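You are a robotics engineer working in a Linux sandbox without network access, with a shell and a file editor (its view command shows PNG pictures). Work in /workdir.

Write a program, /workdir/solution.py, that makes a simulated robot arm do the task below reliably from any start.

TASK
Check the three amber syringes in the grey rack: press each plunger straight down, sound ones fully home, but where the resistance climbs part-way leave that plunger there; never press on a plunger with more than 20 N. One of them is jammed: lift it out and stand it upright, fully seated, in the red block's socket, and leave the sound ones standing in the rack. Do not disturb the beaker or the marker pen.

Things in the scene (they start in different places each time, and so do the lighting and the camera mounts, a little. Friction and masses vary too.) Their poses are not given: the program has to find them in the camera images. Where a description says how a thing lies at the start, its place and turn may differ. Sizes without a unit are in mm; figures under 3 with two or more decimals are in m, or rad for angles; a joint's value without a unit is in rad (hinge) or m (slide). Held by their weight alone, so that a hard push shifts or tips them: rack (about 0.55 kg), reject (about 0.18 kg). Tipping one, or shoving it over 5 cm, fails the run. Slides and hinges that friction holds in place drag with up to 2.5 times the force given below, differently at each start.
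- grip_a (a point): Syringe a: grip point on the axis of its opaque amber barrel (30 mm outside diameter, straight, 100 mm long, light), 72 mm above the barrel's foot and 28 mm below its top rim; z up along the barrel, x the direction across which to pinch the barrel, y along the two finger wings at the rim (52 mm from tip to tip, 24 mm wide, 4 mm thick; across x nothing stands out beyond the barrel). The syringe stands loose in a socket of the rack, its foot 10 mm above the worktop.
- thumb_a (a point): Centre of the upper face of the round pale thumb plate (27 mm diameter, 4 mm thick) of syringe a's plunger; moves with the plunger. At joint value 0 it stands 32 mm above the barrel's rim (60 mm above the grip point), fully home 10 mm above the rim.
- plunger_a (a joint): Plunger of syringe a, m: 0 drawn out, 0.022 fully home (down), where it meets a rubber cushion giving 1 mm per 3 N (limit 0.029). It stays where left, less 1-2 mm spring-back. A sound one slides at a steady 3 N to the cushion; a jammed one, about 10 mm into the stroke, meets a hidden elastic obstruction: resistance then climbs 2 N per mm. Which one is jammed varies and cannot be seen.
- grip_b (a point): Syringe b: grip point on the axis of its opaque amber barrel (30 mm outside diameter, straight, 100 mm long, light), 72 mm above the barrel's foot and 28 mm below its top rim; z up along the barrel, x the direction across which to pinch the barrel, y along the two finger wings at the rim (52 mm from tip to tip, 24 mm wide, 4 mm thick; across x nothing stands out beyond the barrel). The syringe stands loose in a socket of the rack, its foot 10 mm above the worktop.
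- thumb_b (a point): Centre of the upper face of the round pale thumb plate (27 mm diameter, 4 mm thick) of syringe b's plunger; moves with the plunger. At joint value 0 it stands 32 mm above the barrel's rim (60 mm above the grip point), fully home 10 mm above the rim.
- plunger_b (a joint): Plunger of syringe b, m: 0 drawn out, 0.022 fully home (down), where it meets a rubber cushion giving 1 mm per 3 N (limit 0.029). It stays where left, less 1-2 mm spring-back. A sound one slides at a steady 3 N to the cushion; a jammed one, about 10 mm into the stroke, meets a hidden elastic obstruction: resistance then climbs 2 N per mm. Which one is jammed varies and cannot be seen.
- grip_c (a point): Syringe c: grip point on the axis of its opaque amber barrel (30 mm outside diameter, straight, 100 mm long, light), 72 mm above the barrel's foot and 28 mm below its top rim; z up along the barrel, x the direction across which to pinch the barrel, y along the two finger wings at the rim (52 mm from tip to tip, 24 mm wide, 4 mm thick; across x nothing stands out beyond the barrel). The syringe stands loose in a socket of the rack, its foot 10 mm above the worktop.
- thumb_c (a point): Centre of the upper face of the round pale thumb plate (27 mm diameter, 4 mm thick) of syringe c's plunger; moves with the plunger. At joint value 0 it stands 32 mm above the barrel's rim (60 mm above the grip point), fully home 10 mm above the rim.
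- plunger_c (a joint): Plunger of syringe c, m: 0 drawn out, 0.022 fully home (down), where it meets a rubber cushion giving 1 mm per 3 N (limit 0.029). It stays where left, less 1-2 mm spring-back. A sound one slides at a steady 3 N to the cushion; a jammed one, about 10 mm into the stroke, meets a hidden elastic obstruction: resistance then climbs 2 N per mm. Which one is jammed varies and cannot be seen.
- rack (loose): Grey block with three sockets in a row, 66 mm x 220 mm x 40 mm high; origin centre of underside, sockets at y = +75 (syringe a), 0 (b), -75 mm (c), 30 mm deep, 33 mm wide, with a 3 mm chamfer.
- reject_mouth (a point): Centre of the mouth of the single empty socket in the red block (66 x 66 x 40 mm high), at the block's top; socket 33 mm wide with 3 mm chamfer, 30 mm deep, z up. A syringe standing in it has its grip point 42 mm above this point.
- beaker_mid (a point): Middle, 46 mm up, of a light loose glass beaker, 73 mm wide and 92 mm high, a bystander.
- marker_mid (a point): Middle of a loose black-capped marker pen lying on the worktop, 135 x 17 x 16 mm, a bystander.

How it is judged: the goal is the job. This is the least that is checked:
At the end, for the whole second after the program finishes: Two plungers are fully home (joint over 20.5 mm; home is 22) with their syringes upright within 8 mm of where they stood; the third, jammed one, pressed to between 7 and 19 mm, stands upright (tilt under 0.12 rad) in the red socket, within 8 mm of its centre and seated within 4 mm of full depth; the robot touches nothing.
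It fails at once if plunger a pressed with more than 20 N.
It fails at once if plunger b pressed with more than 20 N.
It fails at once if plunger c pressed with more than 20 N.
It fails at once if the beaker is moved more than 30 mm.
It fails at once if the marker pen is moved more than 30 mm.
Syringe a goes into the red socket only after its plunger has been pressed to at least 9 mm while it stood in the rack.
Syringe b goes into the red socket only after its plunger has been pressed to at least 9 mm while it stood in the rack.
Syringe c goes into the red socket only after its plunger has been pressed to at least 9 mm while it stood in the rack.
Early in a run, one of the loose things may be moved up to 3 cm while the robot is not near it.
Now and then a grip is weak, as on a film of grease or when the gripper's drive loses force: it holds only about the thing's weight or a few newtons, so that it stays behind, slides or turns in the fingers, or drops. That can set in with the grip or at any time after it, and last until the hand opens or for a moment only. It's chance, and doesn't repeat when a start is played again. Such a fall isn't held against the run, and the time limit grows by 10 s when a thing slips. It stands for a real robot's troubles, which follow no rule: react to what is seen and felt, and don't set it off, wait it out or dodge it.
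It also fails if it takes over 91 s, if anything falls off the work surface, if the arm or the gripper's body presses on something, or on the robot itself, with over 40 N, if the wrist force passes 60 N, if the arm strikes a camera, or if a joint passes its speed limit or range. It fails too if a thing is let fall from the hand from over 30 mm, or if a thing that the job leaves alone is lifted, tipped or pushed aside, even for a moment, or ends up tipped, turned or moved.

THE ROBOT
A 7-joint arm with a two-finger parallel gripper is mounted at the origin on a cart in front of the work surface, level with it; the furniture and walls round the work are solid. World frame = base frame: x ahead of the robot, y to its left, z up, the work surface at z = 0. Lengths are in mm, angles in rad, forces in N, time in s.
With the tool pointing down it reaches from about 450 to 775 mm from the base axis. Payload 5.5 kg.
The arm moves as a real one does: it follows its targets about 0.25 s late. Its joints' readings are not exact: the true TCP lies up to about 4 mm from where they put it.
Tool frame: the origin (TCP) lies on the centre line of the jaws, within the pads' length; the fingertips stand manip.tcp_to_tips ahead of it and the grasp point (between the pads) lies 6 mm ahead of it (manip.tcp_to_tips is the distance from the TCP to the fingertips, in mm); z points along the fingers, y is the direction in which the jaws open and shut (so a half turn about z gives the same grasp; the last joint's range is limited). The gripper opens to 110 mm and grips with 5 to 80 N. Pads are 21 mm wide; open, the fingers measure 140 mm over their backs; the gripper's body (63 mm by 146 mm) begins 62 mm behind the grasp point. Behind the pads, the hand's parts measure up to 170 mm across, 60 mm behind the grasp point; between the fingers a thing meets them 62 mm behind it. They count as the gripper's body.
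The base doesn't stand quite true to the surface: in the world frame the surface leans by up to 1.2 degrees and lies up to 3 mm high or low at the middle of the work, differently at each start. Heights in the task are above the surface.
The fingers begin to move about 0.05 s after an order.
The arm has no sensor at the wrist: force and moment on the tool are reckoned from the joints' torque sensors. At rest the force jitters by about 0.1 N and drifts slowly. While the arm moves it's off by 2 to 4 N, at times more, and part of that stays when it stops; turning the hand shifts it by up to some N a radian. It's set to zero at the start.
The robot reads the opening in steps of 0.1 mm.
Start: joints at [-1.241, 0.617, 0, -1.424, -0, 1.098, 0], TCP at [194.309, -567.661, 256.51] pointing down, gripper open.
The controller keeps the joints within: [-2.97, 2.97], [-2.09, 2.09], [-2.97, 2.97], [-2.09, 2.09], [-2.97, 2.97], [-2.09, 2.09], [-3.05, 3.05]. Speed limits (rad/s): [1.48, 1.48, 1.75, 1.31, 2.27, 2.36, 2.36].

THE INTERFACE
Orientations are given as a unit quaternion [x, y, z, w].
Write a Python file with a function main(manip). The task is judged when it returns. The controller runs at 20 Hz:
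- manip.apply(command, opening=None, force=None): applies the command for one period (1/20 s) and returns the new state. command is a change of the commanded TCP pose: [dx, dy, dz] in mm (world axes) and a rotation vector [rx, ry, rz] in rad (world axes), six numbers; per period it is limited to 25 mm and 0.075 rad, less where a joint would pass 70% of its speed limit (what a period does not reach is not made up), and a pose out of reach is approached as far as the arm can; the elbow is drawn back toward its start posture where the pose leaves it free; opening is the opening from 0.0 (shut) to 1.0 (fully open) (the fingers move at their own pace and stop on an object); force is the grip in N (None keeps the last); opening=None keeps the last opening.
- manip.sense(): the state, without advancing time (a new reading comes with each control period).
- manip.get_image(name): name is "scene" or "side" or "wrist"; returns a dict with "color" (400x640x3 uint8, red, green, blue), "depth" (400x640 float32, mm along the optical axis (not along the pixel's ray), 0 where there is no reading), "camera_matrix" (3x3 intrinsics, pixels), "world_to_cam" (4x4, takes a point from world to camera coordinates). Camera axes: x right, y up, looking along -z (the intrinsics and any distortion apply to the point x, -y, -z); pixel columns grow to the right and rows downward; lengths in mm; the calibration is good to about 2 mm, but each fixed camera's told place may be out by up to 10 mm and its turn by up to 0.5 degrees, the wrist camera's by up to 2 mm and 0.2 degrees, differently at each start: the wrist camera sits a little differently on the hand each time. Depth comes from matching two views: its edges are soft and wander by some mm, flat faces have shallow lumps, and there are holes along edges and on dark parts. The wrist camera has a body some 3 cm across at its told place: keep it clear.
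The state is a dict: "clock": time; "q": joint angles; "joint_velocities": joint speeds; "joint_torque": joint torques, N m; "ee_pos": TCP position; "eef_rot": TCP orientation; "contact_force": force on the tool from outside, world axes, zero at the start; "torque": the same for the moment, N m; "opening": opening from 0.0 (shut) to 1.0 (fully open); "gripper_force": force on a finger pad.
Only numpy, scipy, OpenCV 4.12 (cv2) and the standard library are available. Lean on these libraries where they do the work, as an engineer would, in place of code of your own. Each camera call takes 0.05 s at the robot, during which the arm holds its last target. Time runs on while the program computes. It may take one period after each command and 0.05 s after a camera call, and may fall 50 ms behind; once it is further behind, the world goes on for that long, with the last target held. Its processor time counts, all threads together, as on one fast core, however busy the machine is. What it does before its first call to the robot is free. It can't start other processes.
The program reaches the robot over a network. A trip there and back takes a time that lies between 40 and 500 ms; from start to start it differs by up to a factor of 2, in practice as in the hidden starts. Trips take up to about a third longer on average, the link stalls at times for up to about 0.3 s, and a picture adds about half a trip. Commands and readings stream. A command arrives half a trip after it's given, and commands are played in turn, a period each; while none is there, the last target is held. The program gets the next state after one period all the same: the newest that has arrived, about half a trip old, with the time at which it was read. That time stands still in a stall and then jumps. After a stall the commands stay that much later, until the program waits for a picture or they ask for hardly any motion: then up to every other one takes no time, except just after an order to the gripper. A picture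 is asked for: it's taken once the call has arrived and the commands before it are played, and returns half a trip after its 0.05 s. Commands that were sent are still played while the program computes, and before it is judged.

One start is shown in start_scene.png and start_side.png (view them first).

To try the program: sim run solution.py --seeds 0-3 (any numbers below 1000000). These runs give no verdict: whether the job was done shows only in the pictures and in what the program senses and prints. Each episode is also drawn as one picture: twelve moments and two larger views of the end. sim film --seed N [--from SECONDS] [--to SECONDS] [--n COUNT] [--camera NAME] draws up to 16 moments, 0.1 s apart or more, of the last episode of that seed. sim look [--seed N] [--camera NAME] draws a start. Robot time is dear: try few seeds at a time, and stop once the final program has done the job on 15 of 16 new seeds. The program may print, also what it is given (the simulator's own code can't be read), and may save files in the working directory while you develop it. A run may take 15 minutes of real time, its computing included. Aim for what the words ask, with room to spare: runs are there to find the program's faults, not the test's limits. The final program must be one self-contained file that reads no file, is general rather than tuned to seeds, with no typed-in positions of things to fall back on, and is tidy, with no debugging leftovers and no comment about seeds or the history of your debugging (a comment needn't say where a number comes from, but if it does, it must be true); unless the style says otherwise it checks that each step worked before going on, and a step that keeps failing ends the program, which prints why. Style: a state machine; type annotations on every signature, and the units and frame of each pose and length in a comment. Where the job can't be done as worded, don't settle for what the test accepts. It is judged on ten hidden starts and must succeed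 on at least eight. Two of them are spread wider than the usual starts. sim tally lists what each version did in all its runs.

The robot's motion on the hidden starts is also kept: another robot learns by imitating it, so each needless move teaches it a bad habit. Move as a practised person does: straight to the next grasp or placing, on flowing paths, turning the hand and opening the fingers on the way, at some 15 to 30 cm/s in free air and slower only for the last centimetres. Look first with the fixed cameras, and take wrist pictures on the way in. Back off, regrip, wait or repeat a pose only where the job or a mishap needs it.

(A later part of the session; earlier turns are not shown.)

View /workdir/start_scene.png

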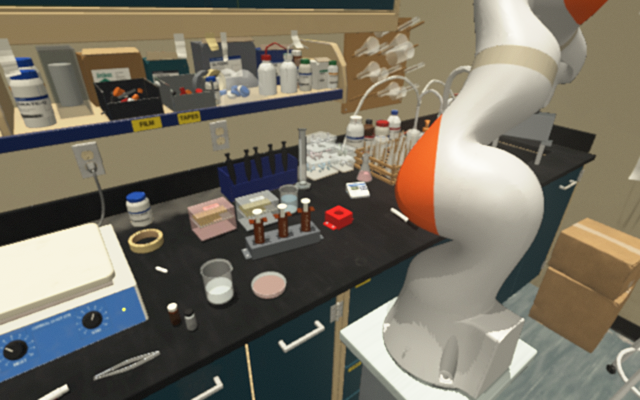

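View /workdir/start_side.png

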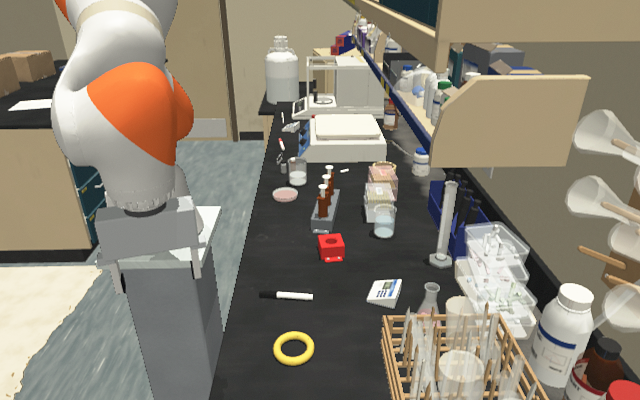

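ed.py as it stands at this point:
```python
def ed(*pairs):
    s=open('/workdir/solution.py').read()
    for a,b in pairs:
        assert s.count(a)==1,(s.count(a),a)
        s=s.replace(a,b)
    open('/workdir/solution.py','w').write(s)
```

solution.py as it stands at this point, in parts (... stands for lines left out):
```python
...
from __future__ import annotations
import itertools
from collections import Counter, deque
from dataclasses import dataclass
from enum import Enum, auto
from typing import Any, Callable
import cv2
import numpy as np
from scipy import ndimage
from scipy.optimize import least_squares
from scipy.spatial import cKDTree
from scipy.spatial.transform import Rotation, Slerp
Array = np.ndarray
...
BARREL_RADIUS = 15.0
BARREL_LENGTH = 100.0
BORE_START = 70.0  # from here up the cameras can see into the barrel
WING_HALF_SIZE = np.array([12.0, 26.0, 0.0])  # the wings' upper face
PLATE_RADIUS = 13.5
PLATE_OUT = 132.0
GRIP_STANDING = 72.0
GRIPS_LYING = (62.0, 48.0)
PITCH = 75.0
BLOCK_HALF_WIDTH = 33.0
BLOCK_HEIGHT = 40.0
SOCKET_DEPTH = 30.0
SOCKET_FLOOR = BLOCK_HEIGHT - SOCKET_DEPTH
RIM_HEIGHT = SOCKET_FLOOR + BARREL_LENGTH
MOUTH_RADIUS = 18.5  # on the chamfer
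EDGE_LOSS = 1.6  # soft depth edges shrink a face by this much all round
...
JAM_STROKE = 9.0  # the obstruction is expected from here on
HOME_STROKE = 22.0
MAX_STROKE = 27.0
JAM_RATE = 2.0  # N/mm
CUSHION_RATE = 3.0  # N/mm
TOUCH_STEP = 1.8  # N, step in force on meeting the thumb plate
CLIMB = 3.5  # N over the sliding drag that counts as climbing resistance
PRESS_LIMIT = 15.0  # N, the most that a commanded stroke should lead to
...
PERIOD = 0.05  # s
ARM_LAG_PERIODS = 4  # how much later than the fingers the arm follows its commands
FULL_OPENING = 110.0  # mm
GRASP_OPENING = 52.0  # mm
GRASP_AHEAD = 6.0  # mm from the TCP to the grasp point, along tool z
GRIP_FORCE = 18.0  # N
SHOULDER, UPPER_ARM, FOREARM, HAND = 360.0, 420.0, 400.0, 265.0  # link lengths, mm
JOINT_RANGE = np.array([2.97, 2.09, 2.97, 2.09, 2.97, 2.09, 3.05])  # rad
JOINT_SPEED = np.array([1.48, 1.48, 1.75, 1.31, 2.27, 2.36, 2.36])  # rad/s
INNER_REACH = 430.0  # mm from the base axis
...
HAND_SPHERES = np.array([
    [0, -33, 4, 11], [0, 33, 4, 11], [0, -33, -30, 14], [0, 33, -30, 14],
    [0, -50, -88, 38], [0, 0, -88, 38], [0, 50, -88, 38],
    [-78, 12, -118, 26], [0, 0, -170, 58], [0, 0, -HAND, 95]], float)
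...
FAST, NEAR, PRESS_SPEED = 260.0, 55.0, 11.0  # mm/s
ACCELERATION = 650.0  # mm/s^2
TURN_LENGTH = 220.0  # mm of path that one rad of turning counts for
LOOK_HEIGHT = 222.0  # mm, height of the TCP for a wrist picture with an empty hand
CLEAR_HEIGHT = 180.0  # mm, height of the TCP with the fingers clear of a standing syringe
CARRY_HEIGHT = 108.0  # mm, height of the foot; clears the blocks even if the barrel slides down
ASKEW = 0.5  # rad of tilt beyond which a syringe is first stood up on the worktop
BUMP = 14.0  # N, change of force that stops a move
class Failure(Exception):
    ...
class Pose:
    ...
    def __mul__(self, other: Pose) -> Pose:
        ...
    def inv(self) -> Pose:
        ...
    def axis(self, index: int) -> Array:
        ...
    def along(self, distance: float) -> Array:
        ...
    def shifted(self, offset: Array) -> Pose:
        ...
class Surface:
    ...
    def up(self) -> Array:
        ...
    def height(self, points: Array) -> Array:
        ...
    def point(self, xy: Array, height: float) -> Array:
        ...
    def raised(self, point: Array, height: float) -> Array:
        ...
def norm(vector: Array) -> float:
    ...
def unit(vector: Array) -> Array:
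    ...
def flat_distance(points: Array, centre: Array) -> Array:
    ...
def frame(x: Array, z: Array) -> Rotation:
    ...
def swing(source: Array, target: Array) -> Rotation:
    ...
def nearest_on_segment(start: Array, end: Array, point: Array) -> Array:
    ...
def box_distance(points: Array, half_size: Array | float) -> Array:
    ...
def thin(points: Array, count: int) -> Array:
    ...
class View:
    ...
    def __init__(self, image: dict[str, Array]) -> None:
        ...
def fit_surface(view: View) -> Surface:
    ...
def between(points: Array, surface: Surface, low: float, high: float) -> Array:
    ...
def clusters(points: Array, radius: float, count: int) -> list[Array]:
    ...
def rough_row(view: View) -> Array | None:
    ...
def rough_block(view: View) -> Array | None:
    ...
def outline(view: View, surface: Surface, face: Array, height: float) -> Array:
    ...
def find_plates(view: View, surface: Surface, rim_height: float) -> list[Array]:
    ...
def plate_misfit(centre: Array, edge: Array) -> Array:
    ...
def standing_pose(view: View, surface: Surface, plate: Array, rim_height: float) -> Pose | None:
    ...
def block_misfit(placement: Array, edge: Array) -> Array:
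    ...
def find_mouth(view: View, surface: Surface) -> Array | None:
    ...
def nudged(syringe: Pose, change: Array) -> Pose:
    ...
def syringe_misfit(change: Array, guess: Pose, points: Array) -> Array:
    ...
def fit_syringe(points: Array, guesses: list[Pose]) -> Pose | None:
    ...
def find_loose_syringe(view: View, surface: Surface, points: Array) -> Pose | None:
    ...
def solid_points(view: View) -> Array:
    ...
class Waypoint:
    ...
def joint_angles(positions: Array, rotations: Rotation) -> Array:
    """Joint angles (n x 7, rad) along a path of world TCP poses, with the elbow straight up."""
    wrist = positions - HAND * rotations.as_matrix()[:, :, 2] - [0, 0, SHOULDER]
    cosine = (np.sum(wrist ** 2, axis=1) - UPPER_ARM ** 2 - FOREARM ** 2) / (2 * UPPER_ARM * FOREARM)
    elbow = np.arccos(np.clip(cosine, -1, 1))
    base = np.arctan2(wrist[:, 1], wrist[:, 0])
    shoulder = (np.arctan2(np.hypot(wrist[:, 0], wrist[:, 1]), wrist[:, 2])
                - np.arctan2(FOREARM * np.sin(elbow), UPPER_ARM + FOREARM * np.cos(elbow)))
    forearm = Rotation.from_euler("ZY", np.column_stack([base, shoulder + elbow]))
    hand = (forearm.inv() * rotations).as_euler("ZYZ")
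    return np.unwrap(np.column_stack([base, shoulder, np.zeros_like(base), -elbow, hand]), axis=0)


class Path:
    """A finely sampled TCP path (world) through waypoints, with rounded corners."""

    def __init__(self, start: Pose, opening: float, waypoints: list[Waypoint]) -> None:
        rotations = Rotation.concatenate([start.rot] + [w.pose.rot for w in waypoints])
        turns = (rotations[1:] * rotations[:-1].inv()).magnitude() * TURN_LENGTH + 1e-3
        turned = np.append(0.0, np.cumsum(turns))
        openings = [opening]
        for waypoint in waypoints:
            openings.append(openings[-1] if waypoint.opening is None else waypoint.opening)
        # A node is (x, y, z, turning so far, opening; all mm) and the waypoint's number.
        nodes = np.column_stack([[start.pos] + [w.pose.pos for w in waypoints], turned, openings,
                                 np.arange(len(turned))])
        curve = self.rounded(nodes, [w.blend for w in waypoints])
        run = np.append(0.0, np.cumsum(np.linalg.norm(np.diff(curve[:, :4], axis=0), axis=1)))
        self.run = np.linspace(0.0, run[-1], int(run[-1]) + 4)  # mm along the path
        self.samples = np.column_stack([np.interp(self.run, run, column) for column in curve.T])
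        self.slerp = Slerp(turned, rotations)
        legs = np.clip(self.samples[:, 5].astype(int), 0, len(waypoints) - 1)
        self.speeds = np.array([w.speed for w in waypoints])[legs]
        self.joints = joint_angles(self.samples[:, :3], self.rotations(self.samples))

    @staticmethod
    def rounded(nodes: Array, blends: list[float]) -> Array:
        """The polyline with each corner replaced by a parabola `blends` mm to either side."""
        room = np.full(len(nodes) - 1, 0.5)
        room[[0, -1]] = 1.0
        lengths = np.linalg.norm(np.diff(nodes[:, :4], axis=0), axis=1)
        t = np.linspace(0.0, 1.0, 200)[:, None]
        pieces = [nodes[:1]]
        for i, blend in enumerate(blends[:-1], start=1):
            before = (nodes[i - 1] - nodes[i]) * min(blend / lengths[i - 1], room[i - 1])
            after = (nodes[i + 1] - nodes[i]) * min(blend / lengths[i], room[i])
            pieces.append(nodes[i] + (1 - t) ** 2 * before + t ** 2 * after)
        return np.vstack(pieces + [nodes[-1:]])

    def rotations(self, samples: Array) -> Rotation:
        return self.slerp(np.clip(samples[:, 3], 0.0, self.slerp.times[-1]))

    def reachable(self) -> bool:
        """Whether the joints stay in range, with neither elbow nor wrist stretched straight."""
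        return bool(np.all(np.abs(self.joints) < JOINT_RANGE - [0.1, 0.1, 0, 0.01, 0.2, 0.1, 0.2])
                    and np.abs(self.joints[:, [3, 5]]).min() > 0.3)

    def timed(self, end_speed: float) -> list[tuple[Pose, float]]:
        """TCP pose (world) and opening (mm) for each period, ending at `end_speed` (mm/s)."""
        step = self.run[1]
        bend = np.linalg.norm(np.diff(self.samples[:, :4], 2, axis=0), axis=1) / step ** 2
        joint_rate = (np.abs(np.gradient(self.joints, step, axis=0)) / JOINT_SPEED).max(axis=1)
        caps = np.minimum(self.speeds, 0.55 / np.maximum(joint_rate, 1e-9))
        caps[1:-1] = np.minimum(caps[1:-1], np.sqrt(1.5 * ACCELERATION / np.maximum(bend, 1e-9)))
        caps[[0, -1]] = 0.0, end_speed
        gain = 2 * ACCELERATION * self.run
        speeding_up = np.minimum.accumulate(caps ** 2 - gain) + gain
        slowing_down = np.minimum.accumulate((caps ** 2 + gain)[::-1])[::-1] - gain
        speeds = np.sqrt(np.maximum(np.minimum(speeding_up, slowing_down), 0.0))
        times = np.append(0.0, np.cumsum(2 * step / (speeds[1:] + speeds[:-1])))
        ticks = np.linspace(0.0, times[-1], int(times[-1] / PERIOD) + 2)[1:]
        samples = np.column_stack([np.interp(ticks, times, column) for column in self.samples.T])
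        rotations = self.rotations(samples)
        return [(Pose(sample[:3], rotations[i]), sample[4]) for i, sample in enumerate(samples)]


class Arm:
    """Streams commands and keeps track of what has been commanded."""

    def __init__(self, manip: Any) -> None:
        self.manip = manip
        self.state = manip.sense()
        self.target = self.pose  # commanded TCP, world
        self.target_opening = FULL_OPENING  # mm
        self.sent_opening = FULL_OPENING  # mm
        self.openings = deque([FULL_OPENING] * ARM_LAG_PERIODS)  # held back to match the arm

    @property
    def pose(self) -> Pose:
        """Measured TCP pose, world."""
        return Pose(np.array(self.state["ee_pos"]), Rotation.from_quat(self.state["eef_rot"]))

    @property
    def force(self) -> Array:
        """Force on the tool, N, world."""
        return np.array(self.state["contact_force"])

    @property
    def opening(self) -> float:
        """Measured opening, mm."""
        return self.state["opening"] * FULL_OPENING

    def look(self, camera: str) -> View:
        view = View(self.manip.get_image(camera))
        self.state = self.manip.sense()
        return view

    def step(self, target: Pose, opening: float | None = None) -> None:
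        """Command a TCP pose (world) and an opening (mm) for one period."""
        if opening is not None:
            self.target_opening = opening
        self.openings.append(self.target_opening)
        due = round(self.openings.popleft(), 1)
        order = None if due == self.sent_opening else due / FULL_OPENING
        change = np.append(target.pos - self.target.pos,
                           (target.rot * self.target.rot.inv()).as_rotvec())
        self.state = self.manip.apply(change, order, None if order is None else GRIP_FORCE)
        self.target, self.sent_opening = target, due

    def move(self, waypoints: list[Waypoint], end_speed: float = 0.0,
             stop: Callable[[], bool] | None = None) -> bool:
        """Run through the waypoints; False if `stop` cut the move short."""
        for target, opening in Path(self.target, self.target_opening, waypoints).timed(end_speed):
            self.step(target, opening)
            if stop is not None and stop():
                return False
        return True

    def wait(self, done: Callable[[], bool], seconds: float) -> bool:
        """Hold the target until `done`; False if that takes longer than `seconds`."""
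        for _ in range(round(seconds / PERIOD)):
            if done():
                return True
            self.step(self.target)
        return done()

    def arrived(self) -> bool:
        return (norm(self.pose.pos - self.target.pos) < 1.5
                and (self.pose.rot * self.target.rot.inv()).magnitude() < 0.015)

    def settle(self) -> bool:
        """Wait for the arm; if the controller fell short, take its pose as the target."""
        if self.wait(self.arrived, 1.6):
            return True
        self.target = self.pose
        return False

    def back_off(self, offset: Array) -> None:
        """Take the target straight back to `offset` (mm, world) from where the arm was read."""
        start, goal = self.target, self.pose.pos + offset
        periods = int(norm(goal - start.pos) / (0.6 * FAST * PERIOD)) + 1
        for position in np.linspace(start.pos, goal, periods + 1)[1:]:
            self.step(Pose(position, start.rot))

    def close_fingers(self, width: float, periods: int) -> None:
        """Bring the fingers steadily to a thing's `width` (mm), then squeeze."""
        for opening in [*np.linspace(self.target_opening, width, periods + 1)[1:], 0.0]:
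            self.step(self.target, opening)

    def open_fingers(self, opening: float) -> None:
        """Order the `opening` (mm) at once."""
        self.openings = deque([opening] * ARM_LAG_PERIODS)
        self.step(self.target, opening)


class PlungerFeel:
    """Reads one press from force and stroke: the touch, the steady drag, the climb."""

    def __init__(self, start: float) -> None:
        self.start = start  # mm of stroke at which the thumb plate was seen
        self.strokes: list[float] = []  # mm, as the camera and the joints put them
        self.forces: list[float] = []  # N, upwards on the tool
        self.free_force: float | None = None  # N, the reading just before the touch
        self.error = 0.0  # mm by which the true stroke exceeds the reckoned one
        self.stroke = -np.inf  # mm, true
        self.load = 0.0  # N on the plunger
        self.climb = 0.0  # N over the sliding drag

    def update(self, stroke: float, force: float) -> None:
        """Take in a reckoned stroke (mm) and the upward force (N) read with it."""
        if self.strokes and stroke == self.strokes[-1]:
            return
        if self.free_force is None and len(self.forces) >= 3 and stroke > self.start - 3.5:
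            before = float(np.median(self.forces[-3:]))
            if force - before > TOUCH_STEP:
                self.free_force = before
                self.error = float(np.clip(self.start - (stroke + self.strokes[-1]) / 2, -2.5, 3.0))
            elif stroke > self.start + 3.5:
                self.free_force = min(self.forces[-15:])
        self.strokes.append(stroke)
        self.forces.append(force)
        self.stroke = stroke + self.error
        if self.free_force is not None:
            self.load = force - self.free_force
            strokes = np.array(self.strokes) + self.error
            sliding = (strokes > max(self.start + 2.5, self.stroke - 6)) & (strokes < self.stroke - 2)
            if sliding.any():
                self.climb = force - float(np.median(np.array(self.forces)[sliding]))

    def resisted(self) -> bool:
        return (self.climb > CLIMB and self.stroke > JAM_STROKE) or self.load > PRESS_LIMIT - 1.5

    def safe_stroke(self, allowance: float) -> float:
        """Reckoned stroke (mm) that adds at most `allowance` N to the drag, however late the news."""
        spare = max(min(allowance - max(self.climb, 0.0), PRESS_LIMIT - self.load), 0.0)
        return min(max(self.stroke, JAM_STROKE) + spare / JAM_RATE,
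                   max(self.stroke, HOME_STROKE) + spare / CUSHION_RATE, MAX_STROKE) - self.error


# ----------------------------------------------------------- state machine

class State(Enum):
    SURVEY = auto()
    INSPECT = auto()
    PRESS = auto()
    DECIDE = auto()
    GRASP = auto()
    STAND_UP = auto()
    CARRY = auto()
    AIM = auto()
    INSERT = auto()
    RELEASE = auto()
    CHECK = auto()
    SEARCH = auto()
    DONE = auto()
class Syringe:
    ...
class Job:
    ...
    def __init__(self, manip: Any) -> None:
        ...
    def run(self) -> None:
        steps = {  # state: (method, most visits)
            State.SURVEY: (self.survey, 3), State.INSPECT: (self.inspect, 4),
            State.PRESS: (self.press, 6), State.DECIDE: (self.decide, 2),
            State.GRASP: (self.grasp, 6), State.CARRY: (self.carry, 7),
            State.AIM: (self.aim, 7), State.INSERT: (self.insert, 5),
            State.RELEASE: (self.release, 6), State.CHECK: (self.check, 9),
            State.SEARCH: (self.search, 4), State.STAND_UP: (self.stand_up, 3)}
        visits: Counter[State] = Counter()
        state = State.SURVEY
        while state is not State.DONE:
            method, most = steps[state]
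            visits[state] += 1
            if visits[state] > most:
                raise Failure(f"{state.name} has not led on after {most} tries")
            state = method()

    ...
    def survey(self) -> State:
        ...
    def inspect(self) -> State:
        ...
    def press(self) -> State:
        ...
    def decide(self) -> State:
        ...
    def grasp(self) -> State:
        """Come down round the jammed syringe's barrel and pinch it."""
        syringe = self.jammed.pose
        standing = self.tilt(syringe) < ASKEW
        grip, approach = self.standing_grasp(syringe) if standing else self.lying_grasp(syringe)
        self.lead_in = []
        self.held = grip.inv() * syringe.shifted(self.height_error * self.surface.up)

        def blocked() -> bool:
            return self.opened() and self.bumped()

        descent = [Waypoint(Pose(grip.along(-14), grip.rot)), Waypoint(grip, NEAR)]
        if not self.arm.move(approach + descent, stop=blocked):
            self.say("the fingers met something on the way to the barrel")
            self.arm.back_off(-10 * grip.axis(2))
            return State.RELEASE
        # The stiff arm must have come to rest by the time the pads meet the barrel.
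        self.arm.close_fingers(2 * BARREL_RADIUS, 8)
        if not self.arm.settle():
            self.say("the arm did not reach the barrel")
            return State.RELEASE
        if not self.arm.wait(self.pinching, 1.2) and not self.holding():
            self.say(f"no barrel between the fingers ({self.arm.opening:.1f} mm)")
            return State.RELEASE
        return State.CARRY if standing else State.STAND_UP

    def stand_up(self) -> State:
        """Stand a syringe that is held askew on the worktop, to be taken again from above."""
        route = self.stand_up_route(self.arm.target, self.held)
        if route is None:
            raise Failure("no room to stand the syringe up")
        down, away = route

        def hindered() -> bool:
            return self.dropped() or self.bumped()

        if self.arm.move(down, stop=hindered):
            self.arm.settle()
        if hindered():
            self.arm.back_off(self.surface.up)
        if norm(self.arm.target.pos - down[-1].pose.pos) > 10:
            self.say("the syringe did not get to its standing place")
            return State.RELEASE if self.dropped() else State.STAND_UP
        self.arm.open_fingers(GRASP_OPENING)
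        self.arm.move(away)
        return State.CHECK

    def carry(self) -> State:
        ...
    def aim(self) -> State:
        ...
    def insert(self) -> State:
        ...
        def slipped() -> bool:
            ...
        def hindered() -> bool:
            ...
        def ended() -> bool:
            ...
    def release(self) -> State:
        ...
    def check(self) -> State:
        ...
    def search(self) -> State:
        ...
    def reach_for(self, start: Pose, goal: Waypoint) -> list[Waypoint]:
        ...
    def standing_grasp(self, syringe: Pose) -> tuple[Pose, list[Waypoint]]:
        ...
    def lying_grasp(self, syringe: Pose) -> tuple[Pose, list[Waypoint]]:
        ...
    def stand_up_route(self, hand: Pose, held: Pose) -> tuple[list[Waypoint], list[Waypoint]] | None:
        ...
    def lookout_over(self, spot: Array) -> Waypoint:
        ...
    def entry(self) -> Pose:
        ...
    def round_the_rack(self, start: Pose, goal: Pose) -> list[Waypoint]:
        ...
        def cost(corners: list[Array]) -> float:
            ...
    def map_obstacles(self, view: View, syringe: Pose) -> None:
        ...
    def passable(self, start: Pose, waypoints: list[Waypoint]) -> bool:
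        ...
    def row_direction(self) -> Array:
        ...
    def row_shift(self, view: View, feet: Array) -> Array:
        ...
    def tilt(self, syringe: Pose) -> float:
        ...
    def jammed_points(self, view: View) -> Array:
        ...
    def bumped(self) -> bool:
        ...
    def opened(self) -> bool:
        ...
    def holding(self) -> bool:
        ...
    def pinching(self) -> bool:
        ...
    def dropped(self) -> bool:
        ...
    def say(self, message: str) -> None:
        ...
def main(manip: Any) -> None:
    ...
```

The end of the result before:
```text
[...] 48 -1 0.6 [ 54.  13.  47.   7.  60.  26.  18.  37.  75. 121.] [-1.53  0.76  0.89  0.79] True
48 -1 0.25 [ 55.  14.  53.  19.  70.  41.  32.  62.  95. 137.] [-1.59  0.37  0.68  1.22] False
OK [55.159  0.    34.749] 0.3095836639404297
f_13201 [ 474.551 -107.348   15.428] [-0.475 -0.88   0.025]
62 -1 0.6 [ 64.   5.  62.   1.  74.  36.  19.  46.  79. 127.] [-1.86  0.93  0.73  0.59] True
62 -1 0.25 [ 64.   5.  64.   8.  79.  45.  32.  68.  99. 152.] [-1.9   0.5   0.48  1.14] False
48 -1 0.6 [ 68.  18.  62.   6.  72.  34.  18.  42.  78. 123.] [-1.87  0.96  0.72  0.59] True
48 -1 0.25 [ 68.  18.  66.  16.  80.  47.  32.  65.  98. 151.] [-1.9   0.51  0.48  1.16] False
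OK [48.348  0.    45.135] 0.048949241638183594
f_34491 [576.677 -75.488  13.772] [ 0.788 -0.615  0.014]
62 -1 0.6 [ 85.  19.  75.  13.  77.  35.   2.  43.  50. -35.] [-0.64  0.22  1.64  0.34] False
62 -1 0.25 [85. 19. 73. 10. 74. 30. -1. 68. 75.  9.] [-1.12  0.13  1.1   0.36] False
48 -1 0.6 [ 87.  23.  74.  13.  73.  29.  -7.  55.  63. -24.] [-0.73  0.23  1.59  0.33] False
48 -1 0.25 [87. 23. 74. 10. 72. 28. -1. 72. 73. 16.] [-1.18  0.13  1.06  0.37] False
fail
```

```bash
cd /workdir; cat solution.py devtail.py inj.py post.py > devi.py; sim run devi.py --seeds 1,4 | grep -v -e herr -e plunger -e printed
```

```text
seed 1: ran (43.45 s, 0.16 s of it while the program computed)
  peaks (forces smoothed over 0.04 s; joint_speed as a share of its limit): {'wrist_N': 12.86, 'joint_speed': 0.58}
       row [[562.0, 112.0], [557.0, 187.0], [551.0, 261.0]] strokes [3.48 0.77 3.02] rough mouth [ 547.59 -275.61   32.12]
       grasp held [ 0. -0. 78.] [ -0.    0.  -57.3] mouth [ 547.59 -275.61   32.12] open 28.5
     21.7 s  the syringe has slipped out of the fingers
     22.4 s  the syringe is at [ 520. -129.   14.], tilted by 1.43 rad
       grasp held [48.35 -0.   45.13] [-47.29   0.   -32.35] mouth [ 547.59 -275.61   32.12] open 28.5
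     31.8 s  the syringe is at [ 492. -195.    1.], tilted by 0.00 rad
       grasp held [-0.  0. 78.] [ -0.   -0.  -57.3] mouth [ 547.59 -275.61   32.12] open 28.8
       aim held [ 1.89 -1.29 78.42] [ -0.3    2.23 -57.26] mouth [ 569.94 -276.01   39.66] open 28.9
     38.9 s  done: the jammed syringe stands 29.6 mm deep in the red socket, its top 1.6 mm off the socket's axis
       after: stroke 12.4 moved 2.9
       after: stroke 24.1 moved 0.4
       after: stroke 24.2 moved 1.2
       key 26162
seed 4: ran (44.16 s, 0.5 s of it while the program computed)
  peaks (forces smoothed over 0.04 s; joint_speed as a share of its limit): {'wrist_N': 13.51, 'joint_speed': 0.5}
      4.6 s  2 syringes in the wrist picture, not a row of three
       row [[527.0, 82.0], [546.0, 154.0], [564.0, 225.0]] strokes [2.98 4.66 3.36] rough mouth [ 465.09 -241.59   41.09]
       grasp held [ 0.  0. 78.] [  0.    0.  -57.3] mouth [ 465.09 -241.59   41.09] open 28.8
     21.6 s  the syringe has slipped out of the fingers
     22.2 s  the syringe is at [ 480. -107.   16.], tilted by 1.56 rad
       grasp held [55.16  0.   34.75] [-52.78   0.   -22.31] mouth [ 465.09 -241.59   41.09] open 28.5
     32.0 s  the syringe is at [ 405. -219.    3.], tilted by 0.00 rad
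       grasp held [ 0. -0. 78.] [ -0.    0.  -57.3] mouth [ 465.09 -241.59   41.09] open 28.5
       aim held [ 0.7   0.42 80.51] [ -0.53  -0.29 -57.3 ] mouth [ 492.46 -240.15   42.29] open 28.5
     39.9 s  done: the jammed syringe stands 30.0 mm deep in the red socket, its top 1.3 mm off the socket's axis
       after: stroke 12.0 moved 1.6
       after: stroke 24.0 moved 0.2
       after: stroke 24.0 moved 0.3
       key 13201
seed 1 drawn, picture: /workdir/pics/film_36_1.png
seed 4 drawn, picture: /workdir/pics/film_36_4.png
2 run
```

```bash
cd /workdir; python3 - <<'E'
from ed import ed
s=open('solution.py').read()
def block(a,b): return s[s.index(a):s.index(b,s.index(a))]
ed((block("        # The stiff arm must","    def stand_up(self)"),'''        return State.PINCH

    def pinch(self) -> State:
        """Close on the barrel, slowly enough that the stiff arm is at rest when the pads meet it."""
        self.arm.close_fingers(2 * BARREL_RADIUS, 8)
        if not self.arm.settle():
            self.say("the arm did not reach the barrel")
            return State.RELEASE
        if self.arm.wait(self.holding, 1.2) and self.arm.wait(self.pinching, 0.4):
            return State.CARRY if self.tilt(self.jammed.pose) < ASKEW else State.STAND_UP
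        if not self.holding():
            self.say(f"no barrel between the fingers ({self.arm.opening:.1f} mm)")
            return State.RELEASE
        self.say("the grip is weak")
        self.arm.open_fingers(GRASP_OPENING)
        return State.PINCH

'''),
("barrel and pinch it.","barrel with open fingers."),
("    STAND_UP = auto()\n","    PINCH = auto()\n    STAND_UP = auto()\n"),
(block("            State.SURVEY: (self.survey","        visits: Counter"),'''            State.SURVEY: (self.survey, 3),
            State.INSPECT: (self.inspect, 4),
            State.PRESS: (self.press, 6),
            State.DECIDE: (self.decide, 2),
            State.GRASP: (self.grasp, 6),
            State.PINCH: (self.pinch, 8),
            State.STAND_UP: (self.stand_up, 3),
            State.CARRY: (self.carry, 7),
            State.AIM: (self.aim, 7),
            State.INSERT: (self.insert, 5),
            State.RELEASE: (self.release, 6),
            State.CHECK: (self.check, 9),
            State.SEARCH: (self.search, 4),
        }
'''))
E
awk 'length>101{print FILENAME": "FNR}' solution.py; wc -l solution.py; sed -n '/^class State/,$p' solution.py
```

```text
solution.py: 606
solution.py: 614
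solution.py: 1037
1145 solution.py
class State(Enum):
    SURVEY = auto()
    INSPECT = auto()
    PRESS = auto()
    DECIDE = auto()
    GRASP = auto()
    PINCH = auto()
    STAND_UP = auto()
    CARRY = auto()
    AIM = auto()
    INSERT = auto()
    RELEASE = auto()
    CHECK = auto()
    SEARCH = auto()
    DONE = auto()


@dataclass(eq=False)
class Syringe:
    pose: Pose  # syringe frame in the world, where it was last seen
    stroke: float  # mm of plunger travel
    presses: int = 0
    sound: bool = False


class Job:
    """Each state's method does one step, checks it, and returns the next state."""

    fixed_views: list[View]
    surface: Surface
    mount: Pose  # wrist camera in the tool frame
    row: Array  # a point on each socket's axis (3 x 3, mm, world), farthest from the start last
    mouth: Array  # centre of the red socket's mouth (mm, world)
    syringes: list[Syringe]
    to_press: list[Syringe]
    jammed: Syringe
    held: Pose  # syringe frame in the tool frame
    obstacles: cKDTree  # points (mm, world) on all but the jammed syringe, after a mishap
    rest_force: Array  # N, world: the reading when nothing is touched

    def __init__(self, manip: Any) -> None:
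        self.arm = Arm(manip)
        self.tips = float(manip.tcp_to_tips)  # mm along tool z
        self.height_error = 0.0  # mm by which things stand higher than the wrist camera says
        self.lead_in: list[Waypoint] = []  # the way off a plunger, flown with the next move
        self.rest_force = self.arm.force

    def run(self) -> None:
        steps = {  # state: (method, most visits)
            State.SURVEY: (self.survey, 3),
            State.INSPECT: (self.inspect, 4),
            State.PRESS: (self.press, 6),
            State.DECIDE: (self.decide, 2),
            State.GRASP: (self.grasp, 6),
            State.PINCH: (self.pinch, 8),
            State.STAND_UP: (self.stand_up, 3),
            State.CARRY: (self.carry, 7),
            State.AIM: (self.aim, 7),
            State.INSERT: (self.insert, 5),
            State.RELEASE: (self.release, 6),
            State.CHECK: (self.check, 9),
            State.SEARCH: (self.search, 4),
        }
        visits: Counter[State] = Counter()
        state = State.SURVEY
        while state is not State.DONE:
            method, most = steps[state]
            visits[state] += 1
            if visits[state] > most:
                raise Failure(f"{state.name} has not led on after {most} tries")
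            state = method()

    # ---- states

    def survey(self) -> State:
        """Find the rack and the red block roughly with the fixed cameras."""
        scene, side = self.fixed_views = [self.arm.look("scene"), self.arm.look("side")]
        row = next((found for found in map(rough_row, (scene, side)) if found is not None), None)
        mouth = next((found for found in map(rough_block, (side, scene)) if found is not None), None)
        if row is None or mouth is None:
            self.say("no row of three syringes seen" if row is None else "no red block seen")
            return State.SURVEY
        self.row = row if (row[2] - row[0]) @ self.arm.pose.axis(0) > 0 else row[::-1]
        self.mouth, self.surface = mouth, fit_surface(side)
        self.mount = self.arm.pose.inv() * self.arm.look("wrist").camera
        return State.INSPECT

    def inspect(self) -> State:
        """Fly in over the row and measure all three syringes in one wrist picture."""
        direction = self.row_direction()
        lookout = Pose(np.append((self.row[1] + 18 * direction)[:2], LOOK_HEIGHT),
                       frame(direction, -self.surface.up))
        self.arm.move(self.reach_for(self.arm.target, Waypoint(lookout)))
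        view = self.arm.look("wrist")
        self.surface = fit_surface(view)
        plates = sorted(find_plates(view, self.surface, RIM_HEIGHT), key=direction.dot)
        poses = [standing_pose(view, self.surface, plate, RIM_HEIGHT) for plate in plates]
        self.syringes = [Syringe(pose, PLATE_OUT - norm(plate - pose.pos))
                         for plate, pose in zip(plates, poses) if pose is not None]
        feet = np.array([syringe.pose.pos for syringe in self.syringes]).reshape(-1, 3)
        gaps = np.linalg.norm(np.diff(feet, axis=0), axis=1)
        if len(feet) != 3 or np.abs(gaps - PITCH).max() > 10:
            self.say(f"{len(feet)} syringes in the wrist picture, not a row of three")
            self.row = self.row + self.row_shift(view, feet)
            return State.INSPECT
        self.row = feet
        self.to_press = list(self.syringes)
        return State.PRESS

    def press(self) -> State:
        """Push the next plunger down with the shut fingertips until its resistance climbs."""
        syringe, up = self.to_press.pop(), self.surface.up
        # TCP pose (world) at which the fingertips are at zero stroke.
        zero = Pose(syringe.pose.along(PLATE_OUT + self.tips + self.height_error),
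                    frame(self.row_direction(), -up))
        command = syringe.stroke - 6.0  # mm of stroke
        self.arm.move(self.lead_in + [Waypoint(zero.shifted(18 * up), blend=40, opening=0.0),
                                      Waypoint(zero.shifted(-command * up))], PRESS_SPEED)
        feel = PlungerFeel(syringe.stroke)
        allowance = CLIMB + (0.5 if syringe.presses else 4.0)  # N
        for _ in range(round(12.0 / PERIOD)):
            feel.update((zero.pos - self.arm.pose.pos) @ up, self.arm.force @ up)
            if feel.resisted() or feel.stroke > MAX_STROKE - 1:
                break
            if feel.free_force is None:
                self.rest_force = self.arm.force
            command = min(command + PRESS_SPEED * PERIOD, max(feel.safe_stroke(allowance), command))
            self.arm.step(zero.shifted(-command * up))
        self.lead_in = [Waypoint(zero.shifted(10 * up), blend=22)]
        if not feel.resisted():
            self.arm.move(self.lead_in)
            raise Failure("a plunger met neither its cushion nor an obstruction")
        self.height_error += feel.error
        syringe.presses += 1
        syringe.stroke = feel.stroke
        syringe.sound = feel.stroke > HOME_STROKE - 3
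        self.say(f"plunger {'home' if syringe.sound else 'jammed'} at {feel.stroke:.1f} mm, "
                 f"{feel.load:.1f} N")
        return State.PRESS if self.to_press else State.DECIDE

    def decide(self) -> State:
        """Exactly one plunger must have stopped part-way; doubtful ones are pressed again."""
        suspects = [syringe for syringe in self.syringes if not syringe.sound]
        if len(suspects) == 1:
            self.jammed = suspects[0]
            return State.GRASP
        if not suspects or suspects[0].presses > 1:
            self.arm.move(self.lead_in)
            raise Failure(f"{len(suspects)} plungers feel jammed instead of one")
        self.to_press = suspects
        return State.PRESS

    def grasp(self) -> State:
        """Come down round the jammed syringe's barrel with open fingers."""
        syringe = self.jammed.pose
        standing = self.tilt(syringe) < ASKEW
        grip, approach = self.standing_grasp(syringe) if standing else self.lying_grasp(syringe)
        self.lead_in = []
        self.held = grip.inv() * syringe.shifted(self.height_error * self.surface.up)

        def blocked() -> bool:
            return self.opened() and self.bumped()

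        descent = [Waypoint(Pose(grip.along(-14), grip.rot)), Waypoint(grip, NEAR)]
        if not self.arm.move(approach + descent, stop=blocked):
            self.say("the fingers met something on the way to the barrel")
            self.arm.back_off(-10 * grip.axis(2))
            return State.RELEASE
        return State.PINCH

    def pinch(self) -> State:
        """Close on the barrel, slowly enough that the stiff arm is at rest when the pads meet it."""
        self.arm.close_fingers(2 * BARREL_RADIUS, 8)
        if not self.arm.settle():
            self.say("the arm did not reach the barrel")
            return State.RELEASE
        if self.arm.wait(self.holding, 1.2) and self.arm.wait(self.pinching, 0.4):
            return State.CARRY if self.tilt(self.jammed.pose) < ASKEW else State.STAND_UP
        if not self.holding():
            self.say(f"no barrel between the fingers ({self.arm.opening:.1f} mm)")
            return State.RELEASE
        self.say("the grip is weak")
        self.arm.open_fingers(GRASP_OPENING)
        return State.PINCH

    def stand_up(self) -> State:
        """Stand a syringe that is held askew on the worktop, to be taken again from above."""
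        route = self.stand_up_route(self.arm.target, self.held)
        if route is None:
            raise Failure("no room to stand the syringe up")
        down, away = route

        def hindered() -> bool:
            return self.dropped() or self.bumped()

        if self.arm.move(down, stop=hindered):
            self.arm.settle()
        if hindered():
            self.arm.back_off(self.surface.up)
        if norm(self.arm.target.pos - down[-1].pose.pos) > 10:
            self.say("the syringe did not get to its standing place")
            return State.RELEASE if self.dropped() else State.STAND_UP
        self.arm.open_fingers(GRASP_OPENING)
        self.arm.move(away)
        return State.CHECK

    def carry(self) -> State:
        """Lift the syringe and bring it, upright, to where the camera sees it and the socket."""
        up, hand = self.surface.up, self.arm.target
        rise = max(CARRY_HEIGHT - float(self.surface.height((hand * self.held).pos)), 1.0)  # mm
        lifted, entry = hand.shifted(rise * up), self.entry()
        lookout = entry.shifted((CARRY_HEIGHT - BLOCK_HEIGHT) * up + 28 * entry.axis(0))
        waypoints = [Waypoint(lifted, blend=40), *self.round_the_rack(lifted, lookout)]
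        if self.arm.move(waypoints, stop=self.dropped):
            return State.AIM
        self.say("the syringe has slipped out of the fingers")
        return State.RELEASE

    def aim(self) -> State:
        """Measure the held barrel and the socket in one picture, so camera errors cancel."""
        view = self.arm.look("wrist")
        hand = view.camera * self.mount.inv()
        points = self.jammed_points(view)
        points = points[np.linalg.norm(points - hand.pos, axis=1) < PLATE_OUT + 10]
        if self.dropped() or len(points) < 100:
            self.say("the syringe has slipped out of the fingers")
            return State.RELEASE
        # It may have slid along its axis (mm) or turned between the pads (rad).
        guesses = [hand * Pose(np.zeros(3), Rotation.from_euler("y", turn))
                   * Pose(self.held.along(-slide), self.held.rot)
                   for turn in (0.0, 0.4, -0.4, 0.9, -0.9) for slide in (0.0, 25.0, 50.0)]
        seen = fit_syringe(points, guesses)
        if seen is None:
            self.say("the barrel is not recognised between the fingers")
            return State.AIM
        self.held = hand.inv() * seen
        if self.tilt(seen) > ASKEW:
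            self.say("the syringe has turned in the fingers")
            self.map_obstacles(view, seen)
            return State.STAND_UP
        mouth = find_mouth(view, self.surface)
        if mouth is not None:
            self.mouth = mouth
            return State.INSERT
        self.say("the red socket is not in full view")
        mouth = rough_block(view)
        if mouth is None:
            mouth = rough_block(self.arm.look("side"))
        if mouth is not None:
            self.mouth = mouth
        return State.CARRY

    def insert(self) -> State:
        """Bring the foot over the socket and lower it to the socket's floor."""
        up, entry = self.surface.up, self.entry()
        clearance = float(np.clip((self.arm.target.pos - entry.pos) @ up - 15, 25, 45))  # mm
        waypoints = [Waypoint(entry.shifted(clearance * up), blend=40),
                     Waypoint(entry.shifted(6 * up)),
                     Waypoint(entry.shifted((1.0 - SOCKET_DEPTH) * up), 0.8 * NEAR)]
        width = self.arm.opening  # mm
        self.rest_force = self.arm.force

        def slipped() -> bool:
            return self.arm.opening < width - 1.5

        def hindered() -> bool:
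            return slipped() or self.bumped()

        def ended() -> bool:
            return hindered() or self.arm.arrived()

        if self.arm.move(waypoints, stop=hindered):
            self.arm.wait(ended, 1.5)
        depth = (entry.pos - self.arm.pose.pos) @ up  # mm of the foot below the mouth
        if slipped():
            self.say("the syringe has slipped on the way down")
            self.arm.open_fingers(GRASP_OPENING)
            self.arm.back_off(up)
            return State.RELEASE
        if self.bumped():
            self.arm.back_off(up)
        if depth > SOCKET_DEPTH / 3:
            return State.RELEASE
        self.say(f"the barrel was stopped {SOCKET_DEPTH - depth:.0f} mm short of its seat")
        self.arm.settle()
        return State.CARRY

    def release(self) -> State:
        """Open the fingers and draw the hand back off the syringe, if it is still there."""
        empty, hand = self.dropped(), self.arm.target
        self.arm.open_fingers(GRASP_OPENING)
        if not empty or self.surface.height(hand.pos) < CLEAR_HEIGHT - 15:
            back = Pose(hand.along(-45), hand.rot)
            rise = max(CLEAR_HEIGHT - float(self.surface.height(back.pos)), 1.0)  # mm
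            self.arm.move([Waypoint(back), Waypoint(back.shifted(rise * self.surface.up))])
        if not self.arm.wait(self.opened, 1.5):
            raise Failure("the fingers do not open")
        return State.CHECK

    def check(self) -> State:
        """See where the jammed syringe is: seated in the red socket, or to be picked up."""
        view = self.arm.look("wrist")
        groups = clusters(self.jammed_points(view), 65, 1)
        pose = find_loose_syringe(view, self.surface, groups[0]) if groups else None
        if pose is None:
            self.say("the syringe is not in the wrist picture")
            return State.SEARCH
        depth = (self.mouth - pose.pos) @ self.surface.up  # mm
        # A standing pose is taken plumb under the thumb plate, so a lean shows as an offset.
        offset = flat_distance(pose.along(depth), self.mouth)  # mm
        if self.tilt(pose) < 0.1 and offset < 9 and depth > SOCKET_DEPTH - 3:
            self.say(f"done: the jammed syringe stands {depth:.1f} mm deep in the red socket, "
                     f"its top {offset:.1f} mm off the socket's axis")
            return State.DONE
        self.say(f"the syringe is at {np.round(pose.pos)}, tilted by {self.tilt(pose):.2f} rad")
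        self.jammed.pose = pose
        self.map_obstacles(view, pose)
        self.arm.settle()
        self.rest_force = self.arm.force
        return State.GRASP

    def search(self) -> State:
        """Look for amber that is new in the fixed pictures and bring the wrist camera over it."""
        before = np.vstack([view.points[view.amber] for view in self.fixed_views])
        fixtures = cKDTree(before[flat_distance(before, self.row[1]) > 2 * PITCH])
        points = np.vstack([self.jammed_points(self.arm.look(name)) for name in ("scene", "side")])
        groups = clusters(points[fixtures.query(points)[0] > 15], 55, 1)
        # With nothing in sight, the hand over the rack uncovers the rest of the worktop.
        spot = groups[0].mean(axis=0) if groups else self.jammed.pose.pos
        self.arm.move(self.reach_for(self.arm.target, self.lookout_over(spot)))
        return State.CHECK

    # ---- planning

    def reach_for(self, start: Pose, goal: Waypoint) -> list[Waypoint]:
        """The way from `start` (TCP, world) to the goal, bowed out if it passes near the base."""
        nearest = nearest_on_segment(start.pos, goal.pose.pos, np.zeros(2))
        share = norm(nearest - start.pos) / max(norm(goal.pose.pos - start.pos), 1e-9)
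        if norm(nearest[:2]) > INNER_REACH or not 0.1 < share < 0.9:
            return [goal]
        position = np.append((INNER_REACH + 30) * unit(nearest[:2]), nearest[2])
        rotation = Slerp([0, 1], Rotation.concatenate([start.rot, goal.pose.rot]))(share)
        return [Waypoint(Pose(position, rotation), blend=300), goal]

    def standing_grasp(self, syringe: Pose) -> tuple[Pose, list[Waypoint]]:
        """TCP pose (world) that pinches a standing barrel from above, and the way over it."""
        wings = syringe.axis(1) * np.copysign(1.0, syringe.axis(1) @ self.row_direction())
        grip = Pose(syringe.along(GRIP_STANDING + GRASP_AHEAD + self.height_error),
                    frame(wings, -syringe.axis(2)))
        # mm that the hand rises from the grip until the fingertips are level with the plate
        rise = PLATE_OUT - self.jammed.stroke + self.tips - GRIP_STANDING - GRASP_AHEAD
        if self.lead_in and flat_distance(self.arm.target.pos, grip.pos) < PLATE_RADIUS:
            off_plate = Waypoint(self.arm.target.shifted(4 * self.surface.up), blend=2)
            hover = Waypoint(Pose(grip.along(-rise - 10), grip.rot), blend=0, opening=GRASP_OPENING)
            return grip, [off_plate, hover]
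        hover = Waypoint(Pose(grip.along(-rise - 24), grip.rot), blend=20, opening=GRASP_OPENING)
        return grip, self.lead_in + [hover]

    def lying_grasp(self, syringe: Pose) -> tuple[Pose, list[Waypoint]]:
        """TCP pose (world) for a fallen barrel, leaning so that it can then be stood up."""
        up = self.surface.up
        normal = frame(up, syringe.axis(2)).apply([1, 0, 0])
        for along, lean, side, height in itertools.product(
                GRIPS_LYING, (0.6, 0.8, 0.4, 0.25), (-1, 1), (CLEAR_HEIGHT, CARRY_HEIGHT)):
            fingers = -np.cos(lean) * normal - np.sin(lean) * syringe.axis(2)
            point = syringe.along(along) + 5 * normal + self.height_error * up
            grip = Pose(point - GRASP_AHEAD * fingers, frame(side * syringe.axis(2), fingers))
            near = grip.shifted(35 * up - 15 * fingers)
            above = Pose(self.surface.raised(near.pos, height), grip.rot)
            approach = self.reach_for(self.arm.target, Waypoint(above, opening=GRASP_OPENING))
            approach.append(Waypoint(near))
            if (self.passable(self.arm.target, approach + [Waypoint(grip)])
                    and self.stand_up_route(grip, grip.inv() * syringe) is not None):
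                return grip, approach
        raise Failure("the fallen syringe lies where the hand cannot take it and stand it up")

    def stand_up_route(self, hand: Pose, held: Pose) -> tuple[list[Waypoint], list[Waypoint]] | None:
        """Ways from `hand` (TCP, world) to stand `held` (tool frame) on a free spot, and off it."""
        up, syringe = self.surface.up, hand * held
        upright = swing(syringe.axis(2), up) * syringe.rot
        steps = itertools.product(np.arange(-100, 101, 50), repeat=2)  # mm, world xy
        spots = [self.surface.point(hand.pos[:2] + step, self.height_error + 0.5)
                 for step in sorted(steps, key=norm)]
        spots = [spot for spot in spots if norm(spot[:2]) > INNER_REACH + 20
                 and self.obstacles.query(spot + 15 * up)[0] > 50]
        turns = sorted(np.arange(-5, 7) * np.pi / 6, key=abs)
        for spot, turn, height in itertools.product(spots[:4], turns, (CLEAR_HEIGHT, CARRY_HEIGHT)):
            place = Pose(spot, Rotation.from_rotvec(turn * up) * upright) * held.inv()
            back = Pose(place.along(-50), place.rot)
            down = [Waypoint(Pose(self.surface.raised(hand.pos, height), hand.rot)),
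                    Waypoint(Pose(self.surface.raised(place.pos, height), place.rot)),
                    Waypoint(place.shifted(12 * up)), Waypoint(place, NEAR / 2)]
            away = [Waypoint(back, blend=15),
                    Waypoint(Pose(self.surface.raised(back.pos, CLEAR_HEIGHT), place.rot)),
                    self.lookout_over(spot)]
            if self.passable(hand, down + away):
                return down, away
        return None

    def lookout_over(self, spot: Array) -> Waypoint:
        """Where the open hand's camera has a clear view of `spot` (mm, world)."""
        direction = self.row_direction()
        xy = (spot + 30 * direction)[:2]
        position = self.surface.point(max(norm(xy), INNER_REACH) * unit(xy), LOOK_HEIGHT - 20)
        return Waypoint(Pose(position, frame(direction, -self.surface.up)), opening=FULL_OPENING)

    def entry(self) -> Pose:
        """TCP pose (world) that puts the held syringe upright with its foot in the red mouth."""
        syringe = self.arm.target * self.held
        upright = swing(syringe.axis(2), self.surface.up) * syringe.rot
        return Pose(self.mouth, upright) * self.held.inv()

    def round_the_rack(self, start: Pose, goal: Pose) -> list[Waypoint]:
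        """The shortest way between TCP poses (world) that swings wide of the sound syringes."""
        sound = [syringe.pose.pos for syringe in self.syringes if syringe.sound]
        along = self.row_direction() * np.copysign(1.0, self.row_direction() @ (goal.pos - start.pos))
        last = max(max((foot - start.pos) @ along for foot in sound), PITCH)  # mm along the row
        routes = [[]]
        for side in (65, -65):  # mm beside the row
            beside = start.pos + side * np.cross(self.surface.up, along)
            routes += [[beside + distance * along for distance in distances]
                       for distances in ([40], [40, last], [40, last + 40])]

        def cost(corners: list[Array]) -> float:
            legs = list(itertools.pairwise([start.pos, *corners, goal.pos]))
            gap = min(flat_distance(nearest_on_segment(*leg, foot), foot)
                      for leg in legs for foot in sound)
            length = sum(norm(end - begin) for begin, end in legs)
            # The robot's side of the row is away from the shelves, but may be out of reach.
            radii = [norm(corner[:2]) for corner in corners]
            cramped = sum(max(INNER_REACH + 20 - radius, 0) for radius in radii)
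            return length + 100 * max(55 - gap, 0) + 10 * cramped + max(radii, default=0.0)

        corners = [Waypoint(Pose(corner, start.rot), blend=60) for corner in min(routes, key=cost)]
        return corners + self.reach_for(corners[-1].pose if corners else start, Waypoint(goal))

    def map_obstacles(self, view: View, syringe: Pose) -> None:
        """Map all but the syringe at this world pose: from the wrist picture, else the survey."""
        fresh = between(solid_points(view), self.surface, -10, 145)
        old = np.vstack([between(solid_points(fixed), fit_surface(fixed), 12, 700)
                         for fixed in self.fixed_views])
        old = old[old[:, 0] > 330]  # nearer than that is the arm in its start pose
        heights = self.surface.height(old)
        seen_again = np.isfinite(cKDTree(fresh[:, :2]).query(old[:, :2], distance_upper_bound=5)[0])
        emptied = flat_distance(old, self.row[self.syringes.index(self.jammed)]) < 40
        old = old[~(seen_again & (heights < 60)) & ~(emptied & (heights > 45) & (heights < 160))]
        local = syringe.rot.inv().apply(fresh - syringe.along(PLATE_OUT / 2))
        other = box_distance(local, np.array([BARREL_RADIUS, WING_HALF_SIZE[1], PLATE_OUT / 2])) > 5
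        # The survey's depth is too coarse for the sound syringes, so they go in as boxes.
        box = np.array(list(itertools.product((-15, 15), (-26, 0, 26), range(40, 116, 15))))
        boxes = [each.pose.pos + each.pose.rot.apply(box) for each in self.syringes if each.sound]
        fresh = between(fresh[other], self.surface, 7, 145)
        self.obstacles = cKDTree(np.vstack([old, fresh, *boxes]), balanced_tree=False)

    def passable(self, start: Pose, waypoints: list[Waypoint]) -> bool:
        """Whether the hand gets from `start` (TCP, world) through the waypoints untouched."""
        path = Path(start, 0.0, waypoints)
        if not path.reachable():
            return False
        samples = thin(path.samples[10:], 70)
        turned = np.einsum("nij,kj->nki", path.rotations(samples).as_matrix(), HAND_SPHERES[:, :3])
        centres = samples[:, None, :3] + turned
        room = np.minimum(self.obstacles.query(centres, distance_upper_bound=100)[0],
                          self.surface.height(centres))
        return bool(np.all(room > HAND_SPHERES[:, 3]))

    # ---- small helpers

    def row_direction(self) -> Array:
        """Unit vector (world) along the row and the worktop, away from the arm's start."""
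        span = self.row[2] - self.row[0]
        return unit(span - (span @ self.surface.up) * self.surface.up)

    def row_shift(self, view: View, feet: Array) -> Array:
        """How far (mm, world) the row seems to lie from where it was expected, given part of it."""
        if not len(feet):
            return np.zeros(3)
        direction, middle = self.row_direction(), feet.mean(axis=0)
        # The missing syringe is the nearest one if the rack goes on before those seen.
        rack = between(view.points[view.valid], self.surface, BLOCK_HEIGHT - 4, RIM_HEIGHT + 38)
        behind = np.sum(flat_distance(rack, feet[0] - PITCH * direction) < 2 * BARREL_RADIUS) > 300
        centre = middle + (-1 if behind else 1) * PITCH / 2 * direction
        return (centre - self.row[1]) * [1, 1, 0]

    def tilt(self, syringe: Pose) -> float:
        """Angle (rad) between the barrel and the worktop's normal."""
        return float(np.arccos(np.clip(syringe.axis(2) @ self.surface.up, -1, 1)))

    def jammed_points(self, view: View) -> Array:
        """The amber world points (mm) that do not belong to the sound syringes."""
        points = between(view.points[view.amber], self.surface, 3, 260)
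        on_block = ((flat_distance(points, self.mouth) < 1.5 * BLOCK_HALF_WIDTH)
                    & (np.abs(self.surface.height(points) - BLOCK_HEIGHT) < 3))
        points = points[~on_block]  # glare turns the red top amber
        for syringe in self.syringes:
            if syringe.sound:
                points = points[flat_distance(points, syringe.pose.along(GRIP_STANDING)) > 36]
        return points

    def bumped(self) -> bool:
        return norm(self.arm.force - self.rest_force) > BUMP

    def opened(self) -> bool:
        return self.arm.opening > GRASP_OPENING - 5

    def holding(self) -> bool:
        return abs(self.arm.opening - 2 * BARREL_RADIUS) < 4

    def pinching(self) -> bool:
        return self.holding() and self.arm.state["gripper_force"] > GRIP_FORCE / 2

    def dropped(self) -> bool:
        return self.arm.opening < 6

    def say(self, message: str) -> None:
        print(f"{self.arm.state['clock']:5.1f} s  {message}")


def main(manip: Any) -> None:
    job = Job(manip)
    try:
        job.run()
    except Failure as failure:
        job.say(f"giving up: {failure}")
```

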